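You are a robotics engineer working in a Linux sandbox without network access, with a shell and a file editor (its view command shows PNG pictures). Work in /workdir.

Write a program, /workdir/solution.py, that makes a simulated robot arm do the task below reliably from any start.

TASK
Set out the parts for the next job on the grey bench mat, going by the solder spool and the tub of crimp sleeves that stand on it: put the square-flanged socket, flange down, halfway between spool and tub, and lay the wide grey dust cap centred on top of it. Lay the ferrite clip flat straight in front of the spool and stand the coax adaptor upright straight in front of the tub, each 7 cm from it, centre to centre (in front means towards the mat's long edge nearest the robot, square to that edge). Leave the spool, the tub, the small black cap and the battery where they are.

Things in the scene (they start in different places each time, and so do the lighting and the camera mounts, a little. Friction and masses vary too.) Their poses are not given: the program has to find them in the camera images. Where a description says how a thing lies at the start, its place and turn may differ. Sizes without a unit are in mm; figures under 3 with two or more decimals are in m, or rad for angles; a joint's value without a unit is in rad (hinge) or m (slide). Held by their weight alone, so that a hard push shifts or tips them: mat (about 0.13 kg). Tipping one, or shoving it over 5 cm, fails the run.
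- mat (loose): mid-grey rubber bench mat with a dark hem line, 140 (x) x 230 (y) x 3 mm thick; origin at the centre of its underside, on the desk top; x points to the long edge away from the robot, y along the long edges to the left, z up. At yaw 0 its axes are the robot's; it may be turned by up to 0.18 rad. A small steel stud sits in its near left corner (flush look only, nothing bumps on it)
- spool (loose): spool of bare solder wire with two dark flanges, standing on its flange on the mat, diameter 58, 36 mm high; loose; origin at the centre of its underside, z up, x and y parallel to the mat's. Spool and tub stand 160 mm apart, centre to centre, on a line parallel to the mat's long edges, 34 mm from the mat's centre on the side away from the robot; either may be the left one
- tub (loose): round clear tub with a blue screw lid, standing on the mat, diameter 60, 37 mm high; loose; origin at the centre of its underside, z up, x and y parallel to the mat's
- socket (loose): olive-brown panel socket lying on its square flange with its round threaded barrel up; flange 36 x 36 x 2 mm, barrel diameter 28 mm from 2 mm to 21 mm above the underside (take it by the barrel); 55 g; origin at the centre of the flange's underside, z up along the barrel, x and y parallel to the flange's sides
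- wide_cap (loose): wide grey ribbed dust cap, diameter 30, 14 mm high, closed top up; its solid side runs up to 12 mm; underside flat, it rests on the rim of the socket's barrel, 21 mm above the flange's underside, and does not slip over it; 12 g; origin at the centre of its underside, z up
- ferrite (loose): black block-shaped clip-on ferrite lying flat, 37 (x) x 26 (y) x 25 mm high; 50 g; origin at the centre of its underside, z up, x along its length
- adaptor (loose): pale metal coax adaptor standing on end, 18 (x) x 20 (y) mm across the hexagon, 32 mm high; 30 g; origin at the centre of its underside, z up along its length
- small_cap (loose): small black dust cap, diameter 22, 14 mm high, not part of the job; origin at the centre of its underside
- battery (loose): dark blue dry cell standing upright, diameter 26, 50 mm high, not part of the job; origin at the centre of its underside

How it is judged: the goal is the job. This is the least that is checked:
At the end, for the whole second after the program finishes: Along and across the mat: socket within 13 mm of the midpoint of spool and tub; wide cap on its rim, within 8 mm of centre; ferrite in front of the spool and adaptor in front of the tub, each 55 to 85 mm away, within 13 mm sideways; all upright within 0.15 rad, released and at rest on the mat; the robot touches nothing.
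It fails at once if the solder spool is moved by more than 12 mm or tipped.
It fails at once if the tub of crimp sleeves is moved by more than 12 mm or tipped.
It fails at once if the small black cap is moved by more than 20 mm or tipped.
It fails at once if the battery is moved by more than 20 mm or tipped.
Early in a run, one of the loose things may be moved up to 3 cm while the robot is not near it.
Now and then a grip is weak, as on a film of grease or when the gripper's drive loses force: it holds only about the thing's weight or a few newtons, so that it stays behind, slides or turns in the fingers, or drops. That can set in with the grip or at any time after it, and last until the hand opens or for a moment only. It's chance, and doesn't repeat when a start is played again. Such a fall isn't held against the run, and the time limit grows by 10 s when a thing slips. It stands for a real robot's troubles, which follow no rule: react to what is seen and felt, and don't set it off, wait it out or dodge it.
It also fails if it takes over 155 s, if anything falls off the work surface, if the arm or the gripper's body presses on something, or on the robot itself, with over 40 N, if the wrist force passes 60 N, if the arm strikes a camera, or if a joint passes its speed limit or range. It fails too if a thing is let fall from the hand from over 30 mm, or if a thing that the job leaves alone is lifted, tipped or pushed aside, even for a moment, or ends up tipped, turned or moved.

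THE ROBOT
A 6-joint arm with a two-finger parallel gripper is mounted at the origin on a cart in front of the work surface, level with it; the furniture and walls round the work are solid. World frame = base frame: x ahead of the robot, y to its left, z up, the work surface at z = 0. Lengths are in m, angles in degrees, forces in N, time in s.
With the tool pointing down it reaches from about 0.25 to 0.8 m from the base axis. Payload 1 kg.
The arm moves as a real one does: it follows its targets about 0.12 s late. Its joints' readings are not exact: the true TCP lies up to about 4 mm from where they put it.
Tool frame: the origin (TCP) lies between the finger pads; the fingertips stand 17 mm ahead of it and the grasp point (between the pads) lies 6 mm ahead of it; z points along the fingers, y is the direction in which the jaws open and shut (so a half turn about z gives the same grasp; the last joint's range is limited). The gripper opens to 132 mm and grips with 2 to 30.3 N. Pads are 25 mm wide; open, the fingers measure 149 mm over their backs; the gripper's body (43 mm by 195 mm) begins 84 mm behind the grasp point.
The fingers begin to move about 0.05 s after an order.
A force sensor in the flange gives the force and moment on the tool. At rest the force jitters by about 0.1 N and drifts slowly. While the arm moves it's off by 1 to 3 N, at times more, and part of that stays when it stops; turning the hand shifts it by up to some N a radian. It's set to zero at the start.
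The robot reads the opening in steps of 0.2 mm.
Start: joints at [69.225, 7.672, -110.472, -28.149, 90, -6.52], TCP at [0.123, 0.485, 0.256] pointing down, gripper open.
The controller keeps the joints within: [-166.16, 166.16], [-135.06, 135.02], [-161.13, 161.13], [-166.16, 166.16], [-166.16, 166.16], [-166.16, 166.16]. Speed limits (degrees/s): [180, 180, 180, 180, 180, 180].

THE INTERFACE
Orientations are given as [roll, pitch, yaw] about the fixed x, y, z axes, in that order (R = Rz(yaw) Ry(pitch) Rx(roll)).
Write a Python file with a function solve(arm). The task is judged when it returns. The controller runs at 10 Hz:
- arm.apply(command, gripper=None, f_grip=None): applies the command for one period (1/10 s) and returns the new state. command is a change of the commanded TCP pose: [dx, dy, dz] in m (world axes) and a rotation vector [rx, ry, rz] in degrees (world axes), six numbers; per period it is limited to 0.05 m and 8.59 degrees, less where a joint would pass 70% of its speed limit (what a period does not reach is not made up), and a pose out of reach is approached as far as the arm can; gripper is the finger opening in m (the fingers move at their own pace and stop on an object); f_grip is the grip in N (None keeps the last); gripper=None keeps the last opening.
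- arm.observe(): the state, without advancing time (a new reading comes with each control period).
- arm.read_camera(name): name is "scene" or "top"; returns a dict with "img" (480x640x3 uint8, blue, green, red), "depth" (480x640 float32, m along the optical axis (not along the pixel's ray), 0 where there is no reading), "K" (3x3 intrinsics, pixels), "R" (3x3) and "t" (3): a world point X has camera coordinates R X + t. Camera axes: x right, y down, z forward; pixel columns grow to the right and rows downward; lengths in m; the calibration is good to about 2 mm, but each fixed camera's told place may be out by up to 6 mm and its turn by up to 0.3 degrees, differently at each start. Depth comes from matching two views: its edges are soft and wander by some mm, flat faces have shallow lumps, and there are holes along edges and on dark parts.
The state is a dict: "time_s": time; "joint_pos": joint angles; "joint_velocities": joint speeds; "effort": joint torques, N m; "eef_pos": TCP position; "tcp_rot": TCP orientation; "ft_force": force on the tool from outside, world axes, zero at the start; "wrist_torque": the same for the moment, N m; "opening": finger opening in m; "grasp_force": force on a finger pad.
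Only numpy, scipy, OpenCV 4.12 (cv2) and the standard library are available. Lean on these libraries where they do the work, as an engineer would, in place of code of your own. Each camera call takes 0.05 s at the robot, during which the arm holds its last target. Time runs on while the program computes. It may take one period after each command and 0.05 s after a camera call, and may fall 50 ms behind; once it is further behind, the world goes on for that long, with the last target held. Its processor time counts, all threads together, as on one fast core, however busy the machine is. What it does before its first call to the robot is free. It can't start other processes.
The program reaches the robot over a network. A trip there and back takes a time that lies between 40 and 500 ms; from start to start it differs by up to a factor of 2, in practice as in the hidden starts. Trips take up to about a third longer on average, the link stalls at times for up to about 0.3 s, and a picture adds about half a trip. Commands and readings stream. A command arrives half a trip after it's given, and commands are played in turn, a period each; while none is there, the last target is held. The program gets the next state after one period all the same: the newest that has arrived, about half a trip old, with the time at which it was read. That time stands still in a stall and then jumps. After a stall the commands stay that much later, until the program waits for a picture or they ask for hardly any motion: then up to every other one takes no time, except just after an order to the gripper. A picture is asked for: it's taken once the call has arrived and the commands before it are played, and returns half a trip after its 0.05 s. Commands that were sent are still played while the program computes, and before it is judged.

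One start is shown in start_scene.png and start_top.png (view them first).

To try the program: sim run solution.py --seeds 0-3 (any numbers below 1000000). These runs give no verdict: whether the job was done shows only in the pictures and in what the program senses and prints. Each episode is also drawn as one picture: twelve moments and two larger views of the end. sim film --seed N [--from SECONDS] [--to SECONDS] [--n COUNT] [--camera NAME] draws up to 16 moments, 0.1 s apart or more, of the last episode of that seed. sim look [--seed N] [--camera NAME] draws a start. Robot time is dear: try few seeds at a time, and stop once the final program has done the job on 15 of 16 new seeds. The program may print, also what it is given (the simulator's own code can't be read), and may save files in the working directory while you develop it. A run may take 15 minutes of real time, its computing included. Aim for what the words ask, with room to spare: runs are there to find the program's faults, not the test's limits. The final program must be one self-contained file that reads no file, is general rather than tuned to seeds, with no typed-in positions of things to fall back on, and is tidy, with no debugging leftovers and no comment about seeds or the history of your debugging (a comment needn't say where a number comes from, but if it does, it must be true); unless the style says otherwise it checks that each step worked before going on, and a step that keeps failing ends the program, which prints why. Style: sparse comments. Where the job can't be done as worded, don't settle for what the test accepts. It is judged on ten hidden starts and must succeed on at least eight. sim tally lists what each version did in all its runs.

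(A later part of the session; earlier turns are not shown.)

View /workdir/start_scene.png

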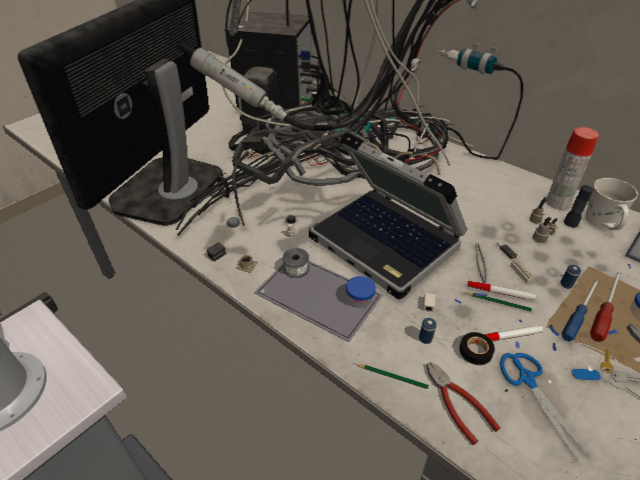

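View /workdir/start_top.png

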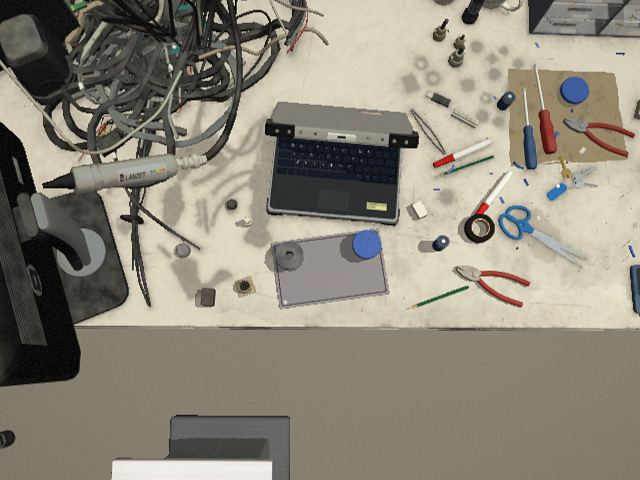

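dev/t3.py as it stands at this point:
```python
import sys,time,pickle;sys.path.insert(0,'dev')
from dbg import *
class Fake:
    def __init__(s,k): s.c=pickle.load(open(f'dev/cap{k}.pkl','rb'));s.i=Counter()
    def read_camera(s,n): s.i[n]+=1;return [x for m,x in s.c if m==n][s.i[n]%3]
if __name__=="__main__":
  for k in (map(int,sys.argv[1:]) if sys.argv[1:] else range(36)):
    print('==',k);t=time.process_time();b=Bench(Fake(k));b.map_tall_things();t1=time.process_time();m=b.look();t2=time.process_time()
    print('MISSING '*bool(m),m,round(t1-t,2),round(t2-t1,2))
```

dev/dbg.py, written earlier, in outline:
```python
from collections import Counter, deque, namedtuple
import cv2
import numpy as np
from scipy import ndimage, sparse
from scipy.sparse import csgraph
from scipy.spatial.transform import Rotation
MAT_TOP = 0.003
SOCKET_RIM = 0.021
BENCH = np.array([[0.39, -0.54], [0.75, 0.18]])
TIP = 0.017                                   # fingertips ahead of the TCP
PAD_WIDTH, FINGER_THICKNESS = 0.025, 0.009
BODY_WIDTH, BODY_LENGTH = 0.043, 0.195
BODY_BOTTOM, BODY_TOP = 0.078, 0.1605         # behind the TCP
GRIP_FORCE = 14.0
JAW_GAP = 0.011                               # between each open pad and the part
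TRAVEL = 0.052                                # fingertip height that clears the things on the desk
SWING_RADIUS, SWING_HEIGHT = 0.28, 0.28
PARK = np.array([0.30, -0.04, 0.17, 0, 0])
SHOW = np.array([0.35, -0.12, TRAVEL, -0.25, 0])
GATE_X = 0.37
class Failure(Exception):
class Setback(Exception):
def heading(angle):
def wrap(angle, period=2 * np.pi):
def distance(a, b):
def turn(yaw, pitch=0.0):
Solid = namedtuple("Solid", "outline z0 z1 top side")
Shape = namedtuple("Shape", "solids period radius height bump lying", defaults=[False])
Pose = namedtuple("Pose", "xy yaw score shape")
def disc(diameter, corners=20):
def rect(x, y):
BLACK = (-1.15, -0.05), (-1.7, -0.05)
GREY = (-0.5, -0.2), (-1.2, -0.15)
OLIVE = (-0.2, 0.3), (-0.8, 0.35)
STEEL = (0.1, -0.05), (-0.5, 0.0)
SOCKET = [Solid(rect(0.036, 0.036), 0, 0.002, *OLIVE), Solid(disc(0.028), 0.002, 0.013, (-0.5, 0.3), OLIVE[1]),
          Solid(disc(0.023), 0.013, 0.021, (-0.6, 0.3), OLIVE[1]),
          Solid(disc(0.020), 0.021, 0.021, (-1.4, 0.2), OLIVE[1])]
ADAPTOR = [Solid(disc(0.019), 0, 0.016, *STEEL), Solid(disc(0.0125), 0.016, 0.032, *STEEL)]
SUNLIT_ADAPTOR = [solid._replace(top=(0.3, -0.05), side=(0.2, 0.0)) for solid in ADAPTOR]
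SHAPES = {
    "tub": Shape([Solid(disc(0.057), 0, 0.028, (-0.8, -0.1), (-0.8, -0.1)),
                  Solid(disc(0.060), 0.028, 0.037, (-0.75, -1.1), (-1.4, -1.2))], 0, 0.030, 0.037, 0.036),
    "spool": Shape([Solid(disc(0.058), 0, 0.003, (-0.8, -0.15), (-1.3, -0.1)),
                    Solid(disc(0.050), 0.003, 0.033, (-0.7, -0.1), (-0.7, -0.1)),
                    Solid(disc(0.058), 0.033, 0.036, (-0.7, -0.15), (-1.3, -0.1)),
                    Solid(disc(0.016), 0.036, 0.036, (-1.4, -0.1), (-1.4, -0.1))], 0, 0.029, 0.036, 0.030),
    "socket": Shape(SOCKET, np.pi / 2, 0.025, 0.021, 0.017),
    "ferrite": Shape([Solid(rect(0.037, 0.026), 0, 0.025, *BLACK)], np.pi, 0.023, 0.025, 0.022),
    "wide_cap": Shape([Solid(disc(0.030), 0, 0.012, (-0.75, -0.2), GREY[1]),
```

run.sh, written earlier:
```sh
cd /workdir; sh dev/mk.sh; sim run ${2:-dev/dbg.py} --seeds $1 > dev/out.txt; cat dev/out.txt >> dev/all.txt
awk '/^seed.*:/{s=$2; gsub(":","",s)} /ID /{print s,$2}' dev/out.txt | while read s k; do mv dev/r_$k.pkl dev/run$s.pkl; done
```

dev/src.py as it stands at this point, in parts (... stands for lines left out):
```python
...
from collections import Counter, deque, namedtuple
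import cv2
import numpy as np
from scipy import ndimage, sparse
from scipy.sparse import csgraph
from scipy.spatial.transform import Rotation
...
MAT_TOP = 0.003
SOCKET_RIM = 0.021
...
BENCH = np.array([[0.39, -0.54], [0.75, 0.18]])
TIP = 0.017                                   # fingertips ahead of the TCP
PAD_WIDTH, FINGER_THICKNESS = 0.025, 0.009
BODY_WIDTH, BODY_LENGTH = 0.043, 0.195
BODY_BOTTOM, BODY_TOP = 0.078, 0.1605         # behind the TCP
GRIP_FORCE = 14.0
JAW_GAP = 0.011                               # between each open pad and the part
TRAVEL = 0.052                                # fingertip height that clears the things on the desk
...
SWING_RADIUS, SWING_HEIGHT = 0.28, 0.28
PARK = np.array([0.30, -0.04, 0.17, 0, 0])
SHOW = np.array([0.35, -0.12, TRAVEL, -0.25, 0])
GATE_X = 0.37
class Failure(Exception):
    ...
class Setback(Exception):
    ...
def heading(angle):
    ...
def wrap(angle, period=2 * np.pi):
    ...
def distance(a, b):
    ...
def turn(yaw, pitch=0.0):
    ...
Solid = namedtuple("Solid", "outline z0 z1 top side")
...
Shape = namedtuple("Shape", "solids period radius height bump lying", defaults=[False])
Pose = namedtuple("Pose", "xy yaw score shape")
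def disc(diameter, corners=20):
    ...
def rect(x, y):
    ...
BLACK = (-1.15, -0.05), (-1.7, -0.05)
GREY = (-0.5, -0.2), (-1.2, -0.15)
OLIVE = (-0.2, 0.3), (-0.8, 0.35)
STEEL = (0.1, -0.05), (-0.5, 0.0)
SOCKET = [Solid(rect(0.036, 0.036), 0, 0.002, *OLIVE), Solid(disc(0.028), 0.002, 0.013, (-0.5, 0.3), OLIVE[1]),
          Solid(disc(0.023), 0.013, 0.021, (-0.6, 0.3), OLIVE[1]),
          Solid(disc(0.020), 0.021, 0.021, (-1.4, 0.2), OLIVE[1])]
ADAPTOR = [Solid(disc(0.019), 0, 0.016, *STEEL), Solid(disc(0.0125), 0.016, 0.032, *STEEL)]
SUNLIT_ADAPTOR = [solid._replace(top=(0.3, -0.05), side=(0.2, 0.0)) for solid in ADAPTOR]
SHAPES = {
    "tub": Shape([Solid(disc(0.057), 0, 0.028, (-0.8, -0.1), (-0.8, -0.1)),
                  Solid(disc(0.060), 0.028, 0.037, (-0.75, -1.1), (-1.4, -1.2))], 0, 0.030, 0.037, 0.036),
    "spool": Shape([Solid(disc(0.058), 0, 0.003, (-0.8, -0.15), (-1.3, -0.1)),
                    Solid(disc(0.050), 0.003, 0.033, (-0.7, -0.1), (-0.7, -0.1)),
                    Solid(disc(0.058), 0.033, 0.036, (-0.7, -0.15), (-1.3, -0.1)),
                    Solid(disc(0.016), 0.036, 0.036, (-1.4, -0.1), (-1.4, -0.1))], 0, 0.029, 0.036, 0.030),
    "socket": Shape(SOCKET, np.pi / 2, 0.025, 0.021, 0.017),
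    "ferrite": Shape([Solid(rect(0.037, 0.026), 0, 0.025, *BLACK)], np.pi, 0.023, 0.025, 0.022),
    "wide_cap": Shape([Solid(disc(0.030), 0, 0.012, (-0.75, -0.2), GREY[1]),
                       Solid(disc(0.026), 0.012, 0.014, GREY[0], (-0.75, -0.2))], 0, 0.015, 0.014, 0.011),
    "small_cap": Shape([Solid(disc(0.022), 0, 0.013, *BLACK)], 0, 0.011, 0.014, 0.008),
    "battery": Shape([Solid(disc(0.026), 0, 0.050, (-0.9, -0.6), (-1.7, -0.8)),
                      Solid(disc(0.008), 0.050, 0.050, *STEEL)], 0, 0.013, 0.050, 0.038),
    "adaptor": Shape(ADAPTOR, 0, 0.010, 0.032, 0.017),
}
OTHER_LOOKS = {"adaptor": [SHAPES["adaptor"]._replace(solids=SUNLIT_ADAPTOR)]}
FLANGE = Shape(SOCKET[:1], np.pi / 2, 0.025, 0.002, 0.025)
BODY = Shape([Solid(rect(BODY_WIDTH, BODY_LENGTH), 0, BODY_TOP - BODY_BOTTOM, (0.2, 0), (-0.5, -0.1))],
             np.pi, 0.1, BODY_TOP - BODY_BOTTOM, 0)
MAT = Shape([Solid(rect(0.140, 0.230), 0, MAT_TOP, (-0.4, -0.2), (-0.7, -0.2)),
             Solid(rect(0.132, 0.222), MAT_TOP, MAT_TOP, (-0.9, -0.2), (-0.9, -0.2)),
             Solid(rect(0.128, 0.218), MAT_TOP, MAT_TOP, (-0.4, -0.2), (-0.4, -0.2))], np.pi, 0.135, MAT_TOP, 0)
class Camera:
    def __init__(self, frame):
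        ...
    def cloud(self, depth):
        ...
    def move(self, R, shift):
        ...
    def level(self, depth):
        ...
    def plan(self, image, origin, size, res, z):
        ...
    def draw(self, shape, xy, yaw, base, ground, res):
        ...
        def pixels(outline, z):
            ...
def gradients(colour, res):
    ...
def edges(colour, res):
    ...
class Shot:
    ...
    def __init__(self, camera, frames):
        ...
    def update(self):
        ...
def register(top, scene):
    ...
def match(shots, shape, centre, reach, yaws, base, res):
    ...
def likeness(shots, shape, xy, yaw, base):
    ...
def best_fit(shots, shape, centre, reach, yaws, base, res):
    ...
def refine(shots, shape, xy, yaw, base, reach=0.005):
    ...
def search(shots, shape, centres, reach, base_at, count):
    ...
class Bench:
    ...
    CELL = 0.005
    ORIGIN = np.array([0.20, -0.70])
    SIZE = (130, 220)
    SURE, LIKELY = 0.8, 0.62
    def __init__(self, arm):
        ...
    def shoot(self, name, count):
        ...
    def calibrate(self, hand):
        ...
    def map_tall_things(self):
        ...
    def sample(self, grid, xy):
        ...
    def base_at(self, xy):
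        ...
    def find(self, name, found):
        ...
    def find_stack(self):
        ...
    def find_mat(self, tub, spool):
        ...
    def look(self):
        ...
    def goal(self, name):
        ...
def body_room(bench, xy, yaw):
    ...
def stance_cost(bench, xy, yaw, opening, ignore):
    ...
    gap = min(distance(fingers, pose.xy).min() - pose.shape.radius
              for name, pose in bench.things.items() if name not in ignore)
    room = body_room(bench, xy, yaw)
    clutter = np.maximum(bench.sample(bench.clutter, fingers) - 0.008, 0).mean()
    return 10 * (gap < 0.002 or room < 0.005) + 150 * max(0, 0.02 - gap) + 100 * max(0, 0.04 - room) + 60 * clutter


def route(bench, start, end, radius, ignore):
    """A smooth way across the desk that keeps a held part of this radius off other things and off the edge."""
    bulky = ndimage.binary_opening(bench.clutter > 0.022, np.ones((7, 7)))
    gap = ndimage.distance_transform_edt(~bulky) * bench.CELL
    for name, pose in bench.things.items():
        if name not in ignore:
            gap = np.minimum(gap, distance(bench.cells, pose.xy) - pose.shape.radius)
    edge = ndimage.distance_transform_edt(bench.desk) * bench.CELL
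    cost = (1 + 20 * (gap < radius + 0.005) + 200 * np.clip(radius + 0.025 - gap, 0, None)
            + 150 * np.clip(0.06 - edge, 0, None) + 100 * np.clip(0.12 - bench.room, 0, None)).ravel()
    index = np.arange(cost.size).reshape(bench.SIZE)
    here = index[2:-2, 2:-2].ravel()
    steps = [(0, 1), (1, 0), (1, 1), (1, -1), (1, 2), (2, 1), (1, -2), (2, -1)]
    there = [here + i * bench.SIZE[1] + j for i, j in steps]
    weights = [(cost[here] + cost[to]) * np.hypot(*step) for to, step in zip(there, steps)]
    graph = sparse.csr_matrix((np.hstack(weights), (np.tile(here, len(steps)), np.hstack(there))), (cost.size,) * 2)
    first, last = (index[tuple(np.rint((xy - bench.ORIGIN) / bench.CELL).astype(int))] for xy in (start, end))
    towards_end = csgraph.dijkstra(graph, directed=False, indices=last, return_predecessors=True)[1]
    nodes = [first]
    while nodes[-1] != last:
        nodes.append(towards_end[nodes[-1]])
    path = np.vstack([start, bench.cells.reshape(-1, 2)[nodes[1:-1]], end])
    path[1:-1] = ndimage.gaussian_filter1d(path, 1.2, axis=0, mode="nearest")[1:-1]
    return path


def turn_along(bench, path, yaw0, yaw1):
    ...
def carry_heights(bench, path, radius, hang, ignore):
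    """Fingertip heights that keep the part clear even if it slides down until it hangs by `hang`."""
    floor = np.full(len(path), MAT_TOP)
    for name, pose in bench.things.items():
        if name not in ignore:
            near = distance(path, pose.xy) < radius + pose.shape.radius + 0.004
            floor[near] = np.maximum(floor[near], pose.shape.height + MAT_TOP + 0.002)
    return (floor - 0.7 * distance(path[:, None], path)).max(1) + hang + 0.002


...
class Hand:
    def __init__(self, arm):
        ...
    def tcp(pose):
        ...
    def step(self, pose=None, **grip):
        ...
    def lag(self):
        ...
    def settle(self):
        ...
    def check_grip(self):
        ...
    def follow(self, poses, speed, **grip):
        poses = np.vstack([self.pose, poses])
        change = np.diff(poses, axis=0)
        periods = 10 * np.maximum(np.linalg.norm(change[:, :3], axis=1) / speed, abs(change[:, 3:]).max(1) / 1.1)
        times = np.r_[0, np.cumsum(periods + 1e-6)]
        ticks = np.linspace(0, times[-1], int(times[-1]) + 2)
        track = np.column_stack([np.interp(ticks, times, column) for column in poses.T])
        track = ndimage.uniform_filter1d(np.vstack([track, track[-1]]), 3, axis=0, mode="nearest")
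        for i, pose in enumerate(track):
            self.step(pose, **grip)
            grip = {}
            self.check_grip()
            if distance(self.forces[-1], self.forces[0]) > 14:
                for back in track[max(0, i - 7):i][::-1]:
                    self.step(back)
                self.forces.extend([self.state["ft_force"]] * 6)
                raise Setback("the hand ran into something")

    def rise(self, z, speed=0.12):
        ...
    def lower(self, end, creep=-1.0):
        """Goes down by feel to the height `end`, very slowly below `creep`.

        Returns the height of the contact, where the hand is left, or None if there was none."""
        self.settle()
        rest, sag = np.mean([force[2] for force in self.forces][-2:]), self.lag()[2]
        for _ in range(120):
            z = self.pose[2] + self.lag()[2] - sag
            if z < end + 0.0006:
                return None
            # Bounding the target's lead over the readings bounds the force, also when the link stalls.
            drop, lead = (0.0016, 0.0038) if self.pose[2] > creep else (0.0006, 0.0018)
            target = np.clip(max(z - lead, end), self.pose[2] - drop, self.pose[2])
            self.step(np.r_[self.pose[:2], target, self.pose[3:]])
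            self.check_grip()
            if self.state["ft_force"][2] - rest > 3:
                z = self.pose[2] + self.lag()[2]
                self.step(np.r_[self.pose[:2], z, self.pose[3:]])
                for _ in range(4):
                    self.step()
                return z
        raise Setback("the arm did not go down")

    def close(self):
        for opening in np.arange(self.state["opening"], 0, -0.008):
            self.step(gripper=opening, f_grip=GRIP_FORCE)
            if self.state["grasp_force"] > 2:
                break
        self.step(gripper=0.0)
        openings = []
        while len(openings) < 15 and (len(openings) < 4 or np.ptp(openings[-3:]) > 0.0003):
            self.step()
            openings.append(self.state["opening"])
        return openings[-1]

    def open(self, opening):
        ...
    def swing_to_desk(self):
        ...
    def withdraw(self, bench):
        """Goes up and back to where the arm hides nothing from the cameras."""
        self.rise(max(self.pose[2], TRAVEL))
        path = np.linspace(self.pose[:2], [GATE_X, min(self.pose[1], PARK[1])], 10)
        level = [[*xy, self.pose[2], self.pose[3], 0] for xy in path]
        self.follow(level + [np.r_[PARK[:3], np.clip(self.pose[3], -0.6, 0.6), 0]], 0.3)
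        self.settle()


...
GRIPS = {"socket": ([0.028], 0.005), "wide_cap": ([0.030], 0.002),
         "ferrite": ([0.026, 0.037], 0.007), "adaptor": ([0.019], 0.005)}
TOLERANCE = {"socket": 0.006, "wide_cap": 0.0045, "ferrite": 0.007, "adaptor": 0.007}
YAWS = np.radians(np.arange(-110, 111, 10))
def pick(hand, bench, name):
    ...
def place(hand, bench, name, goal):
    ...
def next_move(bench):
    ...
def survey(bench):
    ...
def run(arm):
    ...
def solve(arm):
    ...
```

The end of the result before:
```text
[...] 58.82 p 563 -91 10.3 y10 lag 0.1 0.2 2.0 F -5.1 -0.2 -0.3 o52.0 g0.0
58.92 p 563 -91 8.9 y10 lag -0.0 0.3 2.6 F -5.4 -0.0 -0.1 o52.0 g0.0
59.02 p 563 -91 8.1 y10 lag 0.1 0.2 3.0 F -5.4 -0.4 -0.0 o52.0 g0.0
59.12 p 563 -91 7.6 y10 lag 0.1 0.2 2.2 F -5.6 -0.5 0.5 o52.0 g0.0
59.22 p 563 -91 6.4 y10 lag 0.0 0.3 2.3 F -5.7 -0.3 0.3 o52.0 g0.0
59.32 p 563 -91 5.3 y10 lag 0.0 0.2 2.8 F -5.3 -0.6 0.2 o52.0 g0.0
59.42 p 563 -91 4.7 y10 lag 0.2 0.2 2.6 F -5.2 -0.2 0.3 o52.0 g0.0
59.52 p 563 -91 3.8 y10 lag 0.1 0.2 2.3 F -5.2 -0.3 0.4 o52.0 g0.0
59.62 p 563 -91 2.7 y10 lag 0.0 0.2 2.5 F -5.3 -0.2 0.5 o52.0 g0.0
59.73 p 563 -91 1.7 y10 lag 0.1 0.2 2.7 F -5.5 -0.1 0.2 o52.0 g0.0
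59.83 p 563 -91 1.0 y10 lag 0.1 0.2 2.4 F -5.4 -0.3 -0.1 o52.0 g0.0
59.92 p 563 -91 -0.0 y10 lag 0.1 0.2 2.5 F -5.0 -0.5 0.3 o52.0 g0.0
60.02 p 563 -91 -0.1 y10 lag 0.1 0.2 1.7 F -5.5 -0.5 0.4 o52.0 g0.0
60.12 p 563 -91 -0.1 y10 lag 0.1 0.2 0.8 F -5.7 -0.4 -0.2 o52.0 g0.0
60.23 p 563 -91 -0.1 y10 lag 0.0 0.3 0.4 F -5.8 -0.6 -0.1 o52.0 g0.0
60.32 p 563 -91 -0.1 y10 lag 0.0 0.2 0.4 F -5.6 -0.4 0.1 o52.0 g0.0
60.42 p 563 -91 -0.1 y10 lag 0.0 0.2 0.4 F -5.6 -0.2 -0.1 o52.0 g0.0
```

```bash
cd /workdir; python - <<'E'
s=open('dev/src.py').read()
a=s.index('        rest, sag = np.mean');b=s.index('    def close(')
s=s[:a]+'''        rest, dwell = np.mean([force[2] for force in self.forces][-2:]), 0
        for _ in range(120):
            # Bounding the target's lead over the readings bounds the force, also when the link stalls.
            drop, lead = (0.0016, 0.0043) if self.pose[2] > creep else (0.0006, 0.0023)
            target = np.clip(max(self.pose[2] + self.lag()[2] - lead, end), self.pose[2] - drop, self.pose[2])
            self.step(np.r_[self.pose[:2], target, self.pose[3:]])
            self.check_grip()
            if self.state["ft_force"][2] - rest > 3:
                z = self.pose[2] + self.lag()[2]
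                for _ in range(4):
                    self.step(np.r_[self.pose[:2], z + 0.001, self.pose[3:]])
                self.forces.clear()
                return z
            dwell += target <= end and self.lag()[2] < 0.002
            if dwell > 2:
                return None
        raise Setback("the arm did not go down")

'''+s[b:]
s=s.replace('''                self.forces.extend([self.state["ft_force"]] * 6)
''','''                self.settle()
                self.forces.clear()
''')
s=s.replace('''def route(''','''def girth(shape):
    """Radius without any thin flange at the foot."""
    return shape.radius if shape.lying else max(distance(s.outline, 0).max() for s in shape.solids if s.z1 > 0.005)


def route(''')
s=s.replace("distance(bench.cells, pose.xy) - pose.shape.radius)","distance(bench.cells, pose.xy) - girth(pose.shape))")
s=s.replace("radius + pose.shape.radius + 0.004","radius + girth(pose.shape) + 0.004")
open('dev/src.py','w').write(s)
E
sh dev/run.sh 9-12; cat dev/out.txt
```

```text
seed 9: stopped at 55.25 s: the program stopped with an error, or used up its computing time (55.25 s, 2.76 s of it while the program computed)
  peaks (forces smoothed over 0.04 s; joint_speed as a share of its limit): {'wrist_N': 23.44, 'joint_speed': 0.46}
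  printed:
    Traceback (most recent call last):
      File "/workdir/dev/dbg.py", line 725, in solve
        run(arm)
        ~~~^^^^^
      File "/workdir/dev/dbg.py", line 716, in run
        place(hand, bench, name, goal)
        ~~~~~^^^^^^^^^^^^^^^^^^^^^^^^^
      File "/workdir/dev/dbg.py", line 654, in place
        ignore = [name] + ["socket"] * on_socket
                          ~~~~~~~~~~~^~~~~~~~~~~
    TypeError: can't multiply sequence by non-int of type 'numpy.bool'
    5.4 calib [-0.01  -0.002] 0.5468
    7.2 mat [0. 0.] 0.0 0.4717
    7.2 look tub:556,-326,0(1.05) spool:541,-166,0(1.07) socket:528,-17,0(0.99) ferrite:451,15,45(1.12) wide_cap:468,-55,0(1.13) battery:545,-468,0(1.04) adaptor:659,-56,0(1.07)
    7.2 pick adaptor [ 0.659 -0.056] 10.0 0.019 2.5193 0.0151
    19.3 touch -0.0026
    21.2 grip 0.018 13.9999
    21.2 place adaptor [ 0.4863 -0.3325] 10.0 50 0.0344 0.0151
    28.6 down 0.0012
    32.0 look tub:556,-326,0(1.05) spool:541,-166,0(1.07) socket:528,-17,0(0.99) ferrite:451,15,45(1.12) wide_cap:468,-55,0(1.13) battery:545,-468,0(1.04) adaptor:484,-334,0(0.89)
    32.0 pick socket [ 0.528 -0.017] 10.0 0.028 0.0243 0.1016
    39.6 grip 0.0269 13.9176
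    39.6 place socket [ 0.5485 -0.246 ] 15.3558 41 0.0234 0.0801
    44.8 down 0.0103
    48.3 look tub:556,-326,0(1.05) spool:541,-166,0(1.06) socket:549,-246,3(0.98) ferrite:451,15,45(1.12) wide_cap:468,-55,0(1.13) battery:545,-468,0(1.04) adaptor:484,-334,0(0.89)
    48.3 pick wide_cap [ 0.468 -0.055] -40.0 0.03 0.2375 0.152
    55.2 grip 0.028 13.9999
seed 10: stopped at 54.88 s: the program stopped with an error, or used up its computing time (54.88 s, 2.66 s of it while the program computed)
  peaks (forces smoothed over 0.04 s; joint_speed as a share of its limit): {'wrist_N': 23.63, 'joint_speed': 0.49}
  printed:
    Traceback (most recent call last):
      File "/workdir/dev/dbg.py", line 725, in solve
        run(arm)
        ~~~^^^^^
      File "/workdir/dev/dbg.py", line 716, in run
        place(hand, bench, name, goal)
        ~~~~~^^^^^^^^^^^^^^^^^^^^^^^^^
      File "/workdir/dev/dbg.py", line 654, in place
        ignore = [name] + ["socket"] * on_socket
                          ~~~~~~~~~~~^~~~~~~~~~~
    TypeError: can't multiply sequence by non-int of type 'numpy.bool'
    5.1 calib [-0.001 -0.002] 0.5573
    6.9 mat [0. 0.] 0.0 0.5203
    6.9 look tub:574,-227,0(0.84) spool:553,-386,0(0.94) socket:463,-79,66(0.92) ferrite:446,95,12(0.84) wide_cap:543,-60,0(0.92) small_cap:609,-65,0(0.94) battery:565,-506,0(0.77) adaptor:514,70,0(1.00)
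    6.9 pick ferrite [0.446 0.095] -78.0 0.037 0.7362 0.053
    16.6 touch -0.0017
    18.4 grip 0.0359 13.9996
    18.4 place ferrite [ 0.4836 -0.3768] -7.5238 105 0.0283 0.0208
    28.4 down -0.0008
    32.1 look tub:574,-227,0(0.84) spool:553,-386,0(0.96) socket:463,-79,66(0.92) ferrite:486,-377,81(0.89) wide_cap:543,-60,0(0.92) small_cap:609,-65,0(0.95) battery:565,-506,0(0.78) adaptor:514,70,0(1.00)
    32.1 pick socket [ 0.463 -0.079] -10.0 0.028 0.013 0.171
    38.7 grip 0.0267 13.9367
    38.7 place socket [ 0.5635 -0.3065] -83.5238 42 0.0243 0.0638
    44.8 down -0.0002
    48.4 look tub:574,-227,0(0.83) spool:553,-386,0(0.96) socket:564,-306,-6(0.89) ferrite:486,-377,81(0.89) wide_cap:543,-60,0(0.92) small_cap:609,-65,0(0.95) battery:565,-506,0(0.81) adaptor:514,70,0(1.00)
    48.4 pick wide_cap [ 0.543 -0.06 ] -10.0 0.03 0.013 0.1315
    54.8 grip 0.028 13.8899
seed 11: stopped at 66.05 s: the program stopped with an error, or used up its computing time (66.05 s, 2.66 s of it while the program computed)
  peaks (forces smoothed over 0.04 s; joint_speed as a share of its limit): {'wrist_N': 23.59, 'joint_speed': 0.48}
  printed:
    Traceback (most recent call last):
      File "/workdir/dev/dbg.py", line 725, in solve
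        run(arm)
        ~~~^^^^^
      File "/workdir/dev/dbg.py", line 716, in run
        place(hand, bench, name, goal)
        ~~~~~^^^^^^^^^^^^^^^^^^^^^^^^^
      File "/workdir/dev/dbg.py", line 654, in place
        ignore = [name] + ["socket"] * on_socket
                          ~~~~~~~~~~~^~~~~~~~~~~
    TypeError: can't multiply sequence by non-int of type 'numpy.bool'
    5.5 calib [0.007 0.002] 0.5477
    7.3 mat [0. 0.] 0.0 0.5876
    7.3 look tub:541,-374,0(0.99) spool:568,-216,0(1.00) socket:459,13,12(0.90) ferrite:569,-77,168(1.01) wide_cap:462,-80,0(1.05) small_cap:645,-87,0(1.10) battery:583,-486,0(0.96) adaptor:542,3,0(0.92)
    7.3 pick adaptor [0.542 0.003] -10.0 0.019 0.0016 0.0751
    18.2 touch -0.0022
    adaptor: the hand ran into something
    21.9 look tub:541,-374,0(0.99) spool:568,-216,0(1.00) socket:459,13,12(0.92) ferrite:569,-77,168(1.02) wide_cap:462,-80,0(1.05) small_cap:645,-87,0(1.10) battery:583,-486,0(0.95) adaptor:542,3,0(0.92)
    21.9 pick adaptor [0.542 0.003] -10.0 0.019 0.0016 0.0751
    29.8 grip 0.0175 14.0
    29.8 place adaptor [ 0.472  -0.3622] -10.0 63 0.0348 0.0751
    37.5 down 0.0001
    41.1 look tub:541,-374,0(0.99) spool:568,-216,0(0.97) socket:459,13,12(0.91) ferrite:569,-77,168(1.02) wide_cap:462,-80,0(1.05) small_cap:645,-87,0(1.10) battery:583,-486,0(0.94) adaptor:474,-363,0(0.95)
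    41.1 pick socket [0.459 0.013] -10.0 0.028 0.0016 0.092
    48.3 grip 0.0267 13.9391
    48.3 place socket [ 0.5545 -0.295 ] 58.3026 56 0.0238 0.0852
    55.8 down -0.0002
    59.4 look tub:541,-374,0(0.99) spool:568,-216,0(1.00) socket:557,-296,-9(0.95) ferrite:569,-77,168(1.02) wide_cap:462,-80,0(1.05) small_cap:645,-87,0(1.10) battery:583,-486,0(0.97) adaptor:474,-363,0(0.95)
    59.4 pick wide_cap [ 0.462 -0.08 ] -10.0 0.03 0.0016 0.1763
    66.0 grip 0.0284 13.9773
seed 12: stopped at 76.13 s: the program stopped with an error, or used up its computing time (76.13 s, 2.02 s of it while the program computed)
  peaks (forces smoothed over 0.04 s; joint_speed as a share of its limit): {'wrist_N': 20.83, 'joint_speed': 0.5}
  printed:
    Traceback (most recent call last):
      File "/workdir/dev/dbg.py", line 725, in solve
        run(arm)
        ~~~^^^^^
      File "/workdir/dev/dbg.py", line 716, in run
        place(hand, bench, name, goal)
        ~~~~~^^^^^^^^^^^^^^^^^^^^^^^^^
      File "/workdir/dev/dbg.py", line 654, in place
        ignore = [name] + ["socket"] * on_socket
                          ~~~~~~~~~~~^~~~~~~~~~~
    TypeError: can't multiply sequence by non-int of type 'numpy.bool'
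    5.5 calib [-0.002 -0.004] 0.6109
    7.5 mat [0. 0.] 0.0 0.6019
    7.5 look tub:572,-224,0(1.07) spool:553,-383,0(1.01) socket:458,-114,6(1.04) ferrite:590,-40,135(0.96) wide_cap:503,84,0(0.98) small_cap:648,-83,0(1.01) battery:578,-466,0(1.04) adaptor:586,62,0(1.08)
    7.5 pick ferrite [ 0.59 -0.04] -45.0 0.026 0.1999 0.0636
    17.3 touch -0.0023
    ferrite: the hand ran into something
    21.1 look tub:572,-224,0(1.07) spool:553,-383,0(1.01) socket:458,-114,6(1.04) ferrite:590,-40,135(0.96) wide_cap:503,84,0(0.99) small_cap:648,-83,0(1.01) battery:578,-466,0(1.03) adaptor:586,61,0(0.99)
    21.1 pick ferrite [ 0.59 -0.04] -45.0 0.026 0.1999 0.0636
    28.9 grip 0.0259 13.9529
    28.9 place ferrite [ 0.4835 -0.3747] -6.8144 51 0.0277 0.0636
    36.3 down 0.0003
    40.0 look tub:572,-224,0(1.06) spool:553,-383,0(1.01) socket:458,-114,6(1.04) ferrite:483,-376,-6(1.03) wide_cap:503,84,0(0.98) small_cap:648,-83,0(1.00) battery:578,-466,0(1.03) adaptor:586,61,0(1.08)
    40.0 pick socket [ 0.458 -0.114] -10.0 0.028 0.0167 0.2059
    47.4 grip 0.0267 13.994
    47.4 place socket [ 0.5625 -0.3035] 67.1856 35 0.0237 0.071
    socket: the part slipped out of the fingers
    50.5 look tub:572,-224,0(1.07) spool:553,-383,0(1.02) socket:459,-115,27(1.03) ferrite:483,-376,-6(1.03) wide_cap:503,84,0(0.98) small_cap:648,-83,0(1.00) battery:578,-466,0(1.03) adaptor:586,61,0(1.05)
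    50.5 pick socket [ 0.4593 -0.1146] -10.0 0.028 0.0167 0.2049
    57.8 grip 0.0265 13.9227
    57.8 place socket [ 0.5625 -0.3035] 46.1856 36 0.0237 0.0856
    64.1 down -0.0002
    67.8 look tub:572,-224,0(1.06) spool:553,-383,0(1.01) socket:564,-306,-9(1.00) ferrite:483,-376,-6(1.03) wide_cap:503,84,0(0.98) small_cap:648,-83,0(1.00) battery:578,-466,0(1.03) adaptor:586,61,0(1.04)
    67.8 pick wide_cap [0.503 0.084] -70.0 0.03 0.3308 0.0464
    76.0 grip 0.028 13.9999
seed 9 drawn, picture: /workdir/pics/film_43_9.png
seed 10 drawn, picture: /workdir/pics/film_43_10.png
seed 11 drawn, picture: /workdir/pics/film_43_11.png
seed 12 drawn, picture: /workdir/pics/film_43_12.png
4 run
```

```bash
cd /workdir; cat > dev/t4.py <<'E'
import sys;sys.path.insert(0,'dev')
from t3 import *
rows=[]
for k,xy in ((20,(.541,.002)),(0,(.570,.122)),(0,(.670,-.463)),(25,(.571,.068)),(2,(.596,-.107))):
    b=Bench(Fake(k));xy=np.array(xy);row=[]
    for sh in [SHAPES['adaptor']]+OTHER_LOOKS['adaptor']:
        p=refine(b.shots,sh,xy,0,0,.008);print(k,p.xy,round(p.score,2),np.round(likeness(b.shots,sh,p.xy,0,0),3),[(np.round(q.xy,3),round(float(q.score),2)) for q in [best_fit([s],sh,xy,.008,[0],0,.001) for s in b.shots]])
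    for s in b.shots:
        d=s.camera.draw(SHAPES['adaptor'],xy,0,0,(0,0),.001)
        seen=s.camera.plan(s.colour,xy-.035,(71,71),.001,.016)[...,0]
        t=np.zeros((71,71),np.float32);h=len(d)//2;t[35-h:36+h,35-h:36+h]=d[...,0]
        row+=[seen,t]
    rows.append(np.hstack(row))
cv2.imwrite('dev/z.png',cv2.resize(np.clip(np.vstack(rows)*110+190,0,255).astype(np.uint8),None,fx=4,fy=4))
E
python dev/t4.py
```

View /workdir/dev/z.png

```text
20 [ 0.539 -0.001] 0.51 [0.71  0.016] [(array([ 0.539, -0.001]), 0.33), (array([0.533, 0.01 ]), 0.19)]
20 [ 0.539 -0.001] 0.6 [0.724 0.016] [(array([ 0.539, -0.001]), 0.26), (array([ 0.539, -0.001]), 0.21)]
0 [0.574 0.127] 0.38 [0.386 0.027] [(array([0.575, 0.127]), 0.2), (array([0.574, 0.126]), 0.48)]
0 [0.578 0.117] 0.11 [0.276 0.011] [(array([0.578, 0.116]), 0.03), (array([0.568, 0.128]), 0.08)]
0 [ 0.662 -0.466] 0.45 [0.661 0.013] [(array([ 0.669, -0.462]), 0.24), (array([ 0.662, -0.471]), 0.19)]
0 [ 0.67  -0.463] 0.69 [0.884 0.01 ] [(array([ 0.671, -0.464]), 0.33), (array([ 0.671, -0.462]), 0.34)]
25 [0.571 0.068] 0.88 [0.826 0.013] [(array([0.571, 0.068]), 0.59), (array([0.573, 0.072]), 0.56)]
25 [0.579 0.062] 0.14 [0.568 0.004] [(array([0.578, 0.068]), 0.08), (array([0.579, 0.06 ]), 0.18)]
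2 [ 0.596 -0.107] 0.84 [0.775 0.014] [(array([ 0.596, -0.107]), 0.48), (array([ 0.596, -0.106]), 0.42)]
2 [ 0.6  -0.11] 0.19 [0.303 0.013] [(array([ 0.596, -0.107]), 0.28), (array([ 0.59 , -0.103]), 0.03)]
```

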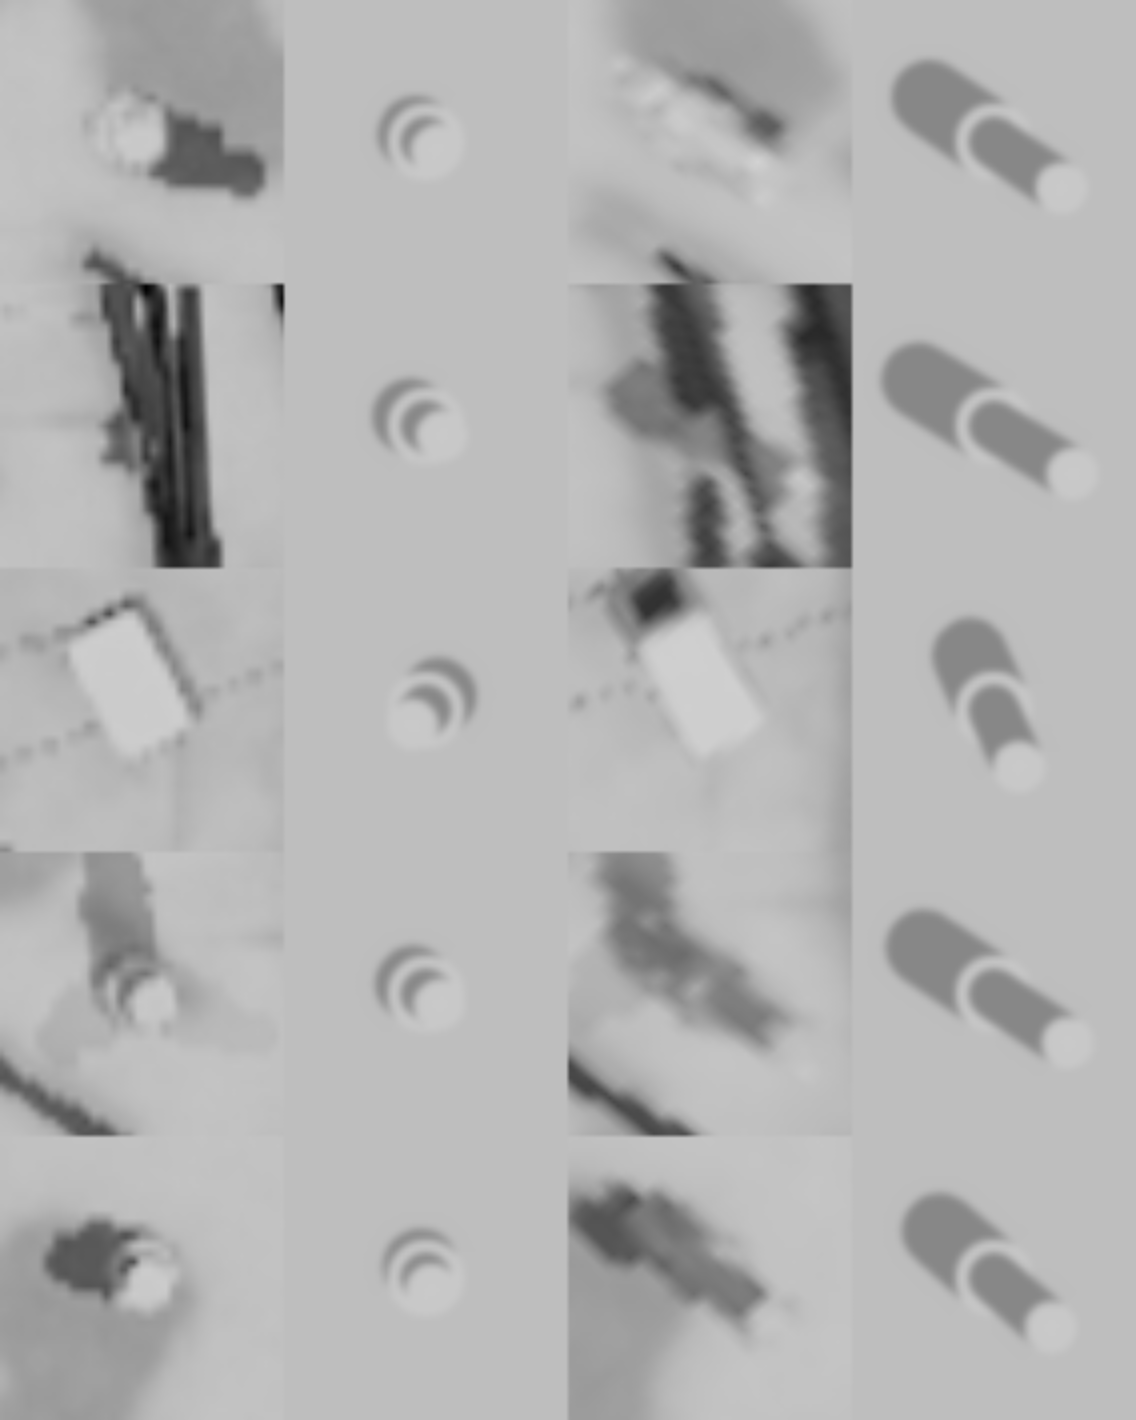

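```bash
cd /workdir; cat > dev/t5.py <<'E'
import sys;sys.path.insert(0,'dev')
import dbg
from t3 import *
dbg.log=lambda *a:0
from multiprocessing import Pool
def f(k):
    b=Bench(Fake(k));b.look();o=f'{k}'
    others=[p for n,p in b.things.items() if n!='adaptor']
    c=np.mean([b.things[n].xy for n in ('socket','ferrite','wide_cap')],0)
    tiles=BENCH[0]+.09+.18*np.argwhere(np.ones((2,4)));tiles=tiles[2::4].tolist()+tiles[3::4].tolist()
    for nm,shots in (('both',b.shots),('top',b.shots[:1]),('scn',b.shots[1:])):
      ps=[]
      for sh in [SHAPES['adaptor']]+OTHER_LOOKS['adaptor']:
        for p in search(shots,sh._replace(bump=.022 if nm!='both' else .017),np.array(tiles),.09,b.base_at,8):
            if all(distance(p.xy,q.xy)>q.shape.radius+.015 for q in others) and distance(p.xy,c)<.25: ps.append(p)
      ps.sort(key=lambda p:-p.score)
      t=b.things['adaptor'].xy
      tr=[p for p in ps if distance(p.xy,t)<.015][:1];fa=[p for p in ps if distance(p.xy,t)>=.015][:1 if k not in(0,20) else 3]
      o+=f' | {nm} T '+' '.join(f'{p.score:.2f}' for p in tr)+' F '+' '.join(f'{p.score:.2f}@{p.xy[0]*1e3:.0f},{p.xy[1]*1e3:.0f}' for p in fa)
    return o
print('\n'.join(Pool(4).map(f,range(36))))
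E
OMP_NUM_THREADS=1 python dev/t5.py
```

```text
0 | both T  F 0.61@655,89 0.53@472,105 0.51@631,98 | top T  F 0.62@529,126 0.60@547,137 0.51@741,12 | scn T  F 0.83@574,126 0.62@654,90 0.51@591,19
1 | both T 1.00 F 0.58@643,95 | top T 0.85 F 0.60@506,129 | scn T 1.05 F 0.46@646,99
2 | both T 0.83 F 0.63@655,93 | top T 0.74 F 0.58@699,168 | scn T 0.77 F 0.50@658,97
3 | both T 1.01 F 0.52@625,93 | top T 0.79 F 0.58@635,104 | scn T 1.10 F 0.48@651,-163
4 | both T 1.03 F 0.49@537,136 | top T 0.75 F 0.55@542,135 | scn T 1.04 F 0.44@645,-157
5 | both T 1.04 F 0.59@627,98 | top T 0.95 F 0.56@542,136 | scn T 1.11 F 0.50@463,101
6 | both T 1.05 F 0.56@626,97 | top T 1.01 F 0.61@540,135 | scn T 1.10 F 0.51@628,99
7 | both T 1.06 F 0.59@649,88 | top T 1.04 F 0.62@533,134 | scn T 0.95 F 0.48@691,178
8 | both T 1.06 F 0.58@626,96 | top T 0.83 F 0.58@616,118 | scn T 1.12 F 0.53@625,94
9 | both T 1.07 F 0.56@715,84 | top T 1.09 F 0.61@624,122 | scn T 1.04 F 0.50@663,98
10 | both T 0.96 F 0.54@706,83 | top T 0.90 F 0.63@518,126 | scn T 0.99 F 0.56@627,100
11 | both T 0.92 F 0.58@701,82 | top T 0.87 F 0.62@701,81 | scn T 0.77 F 0.48@644,-158
12 | both T 1.03 F 0.53@587,44 | top T 1.08 F 0.56@619,124 | scn T 0.79 F 0.57@466,108
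13 | both T 1.01 F 0.51@629,99 | top T 0.96 F 0.67@547,139 | scn T 1.12 F 0.44@656,-154
14 | both T 0.95 F 0.54@461,109 | top T  F 0.59@539,144 | scn T 1.04 F 0.60@461,110
15 | both T 1.05 F 0.53@625,101 | top T 0.81 F 0.44@516,128 | scn T 1.03 F 0.47@625,100
16 | both T 0.98 F 0.51@622,93 | top T 0.87 F 0.57@734,2 | scn T 1.01 F 0.48@621,91
17 | both T 1.05 F 0.50@645,93 | top T 0.97 F 0.59@516,128 | scn T 0.97 F 0.48@646,-154
18 | both T 1.02 F 0.59@627,102 | top T 0.95 F 0.52@603,146 | scn T 1.06 F 0.60@626,101
19 | both T 1.00 F 0.52@515,143 | top T 0.82 F 0.70@536,144 | scn T 1.10 F 0.47@655,-149
20 | both T  F 0.60@539,-1 0.57@622,91 0.51@508,128 | top T  F 0.55@539,-1 0.51@616,133 0.44@518,117 | scn T  F 0.48@648,-164 0.47@620,89 0.46@639,115
21 | both T 0.99 F 0.52@711,91 | top T 0.73 F 0.62@698,175 | scn T 1.07 F 0.51@695,183
22 | both T 1.02 F 0.61@648,86 | top T 0.84 F 0.57@732,14 | scn T 1.12 F 0.52@652,91
23 | both T 0.94 F 0.55@635,102 | top T 0.76 F 0.60@550,131 | scn T 1.09 F 0.46@651,-163
24 | both T 0.91 F 0.56@618,104 | top T 0.79 F 0.57@504,128 | scn T 0.90 F 0.45@619,105
25 | both T 0.89 F 0.55@643,88 | top T 0.91 F 0.63@536,134 | scn T 0.82 F 0.53@648,95
26 | both T 0.98 F 0.58@620,101 | top T 0.78 F 0.63@689,171 | scn T 1.11 F 0.58@621,101
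27 | both T 1.03 F 0.56@707,78 | top T 0.97 F 0.64@695,164 | scn T 1.07 F 0.50@580,7
28 | both T 1.00 F 0.54@626,107 | top T 0.84 F 0.56@748,1 | scn T 0.95 F 0.55@463,111
29 | both T 0.98 F 0.65@645,92 | top T 0.92 F 0.58@679,165 | scn T 1.09 F 0.56@650,98
30 | both T 0.88 F 0.52@505,131 | top T 0.73 F 0.68@527,132 | scn T 0.78 F 0.48@647,-159
31 | both T 1.02 F 0.56@655,90 | top T 1.01 F 0.50@622,121 | scn T 1.03 F 0.59@662,99
32 | both T 1.09 F 0.52@627,110 | top T 0.91 F 0.51@648,130 | scn T 1.10 F 0.47@651,-148
33 | both T 0.98 F 0.57@625,98 | top T 0.87 F 0.65@693,168 | scn T 1.00 F 0.48@643,122
34 | both T 1.04 F 0.51@538,130 | top T 0.85 F 0.48@514,118 | scn T 1.04 F 0.43@508,130
35 | both T 0.96 F 0.52@515,137 | top T  F 0.57@734,6 | scn T 0.91 F 0.54@621,95
```

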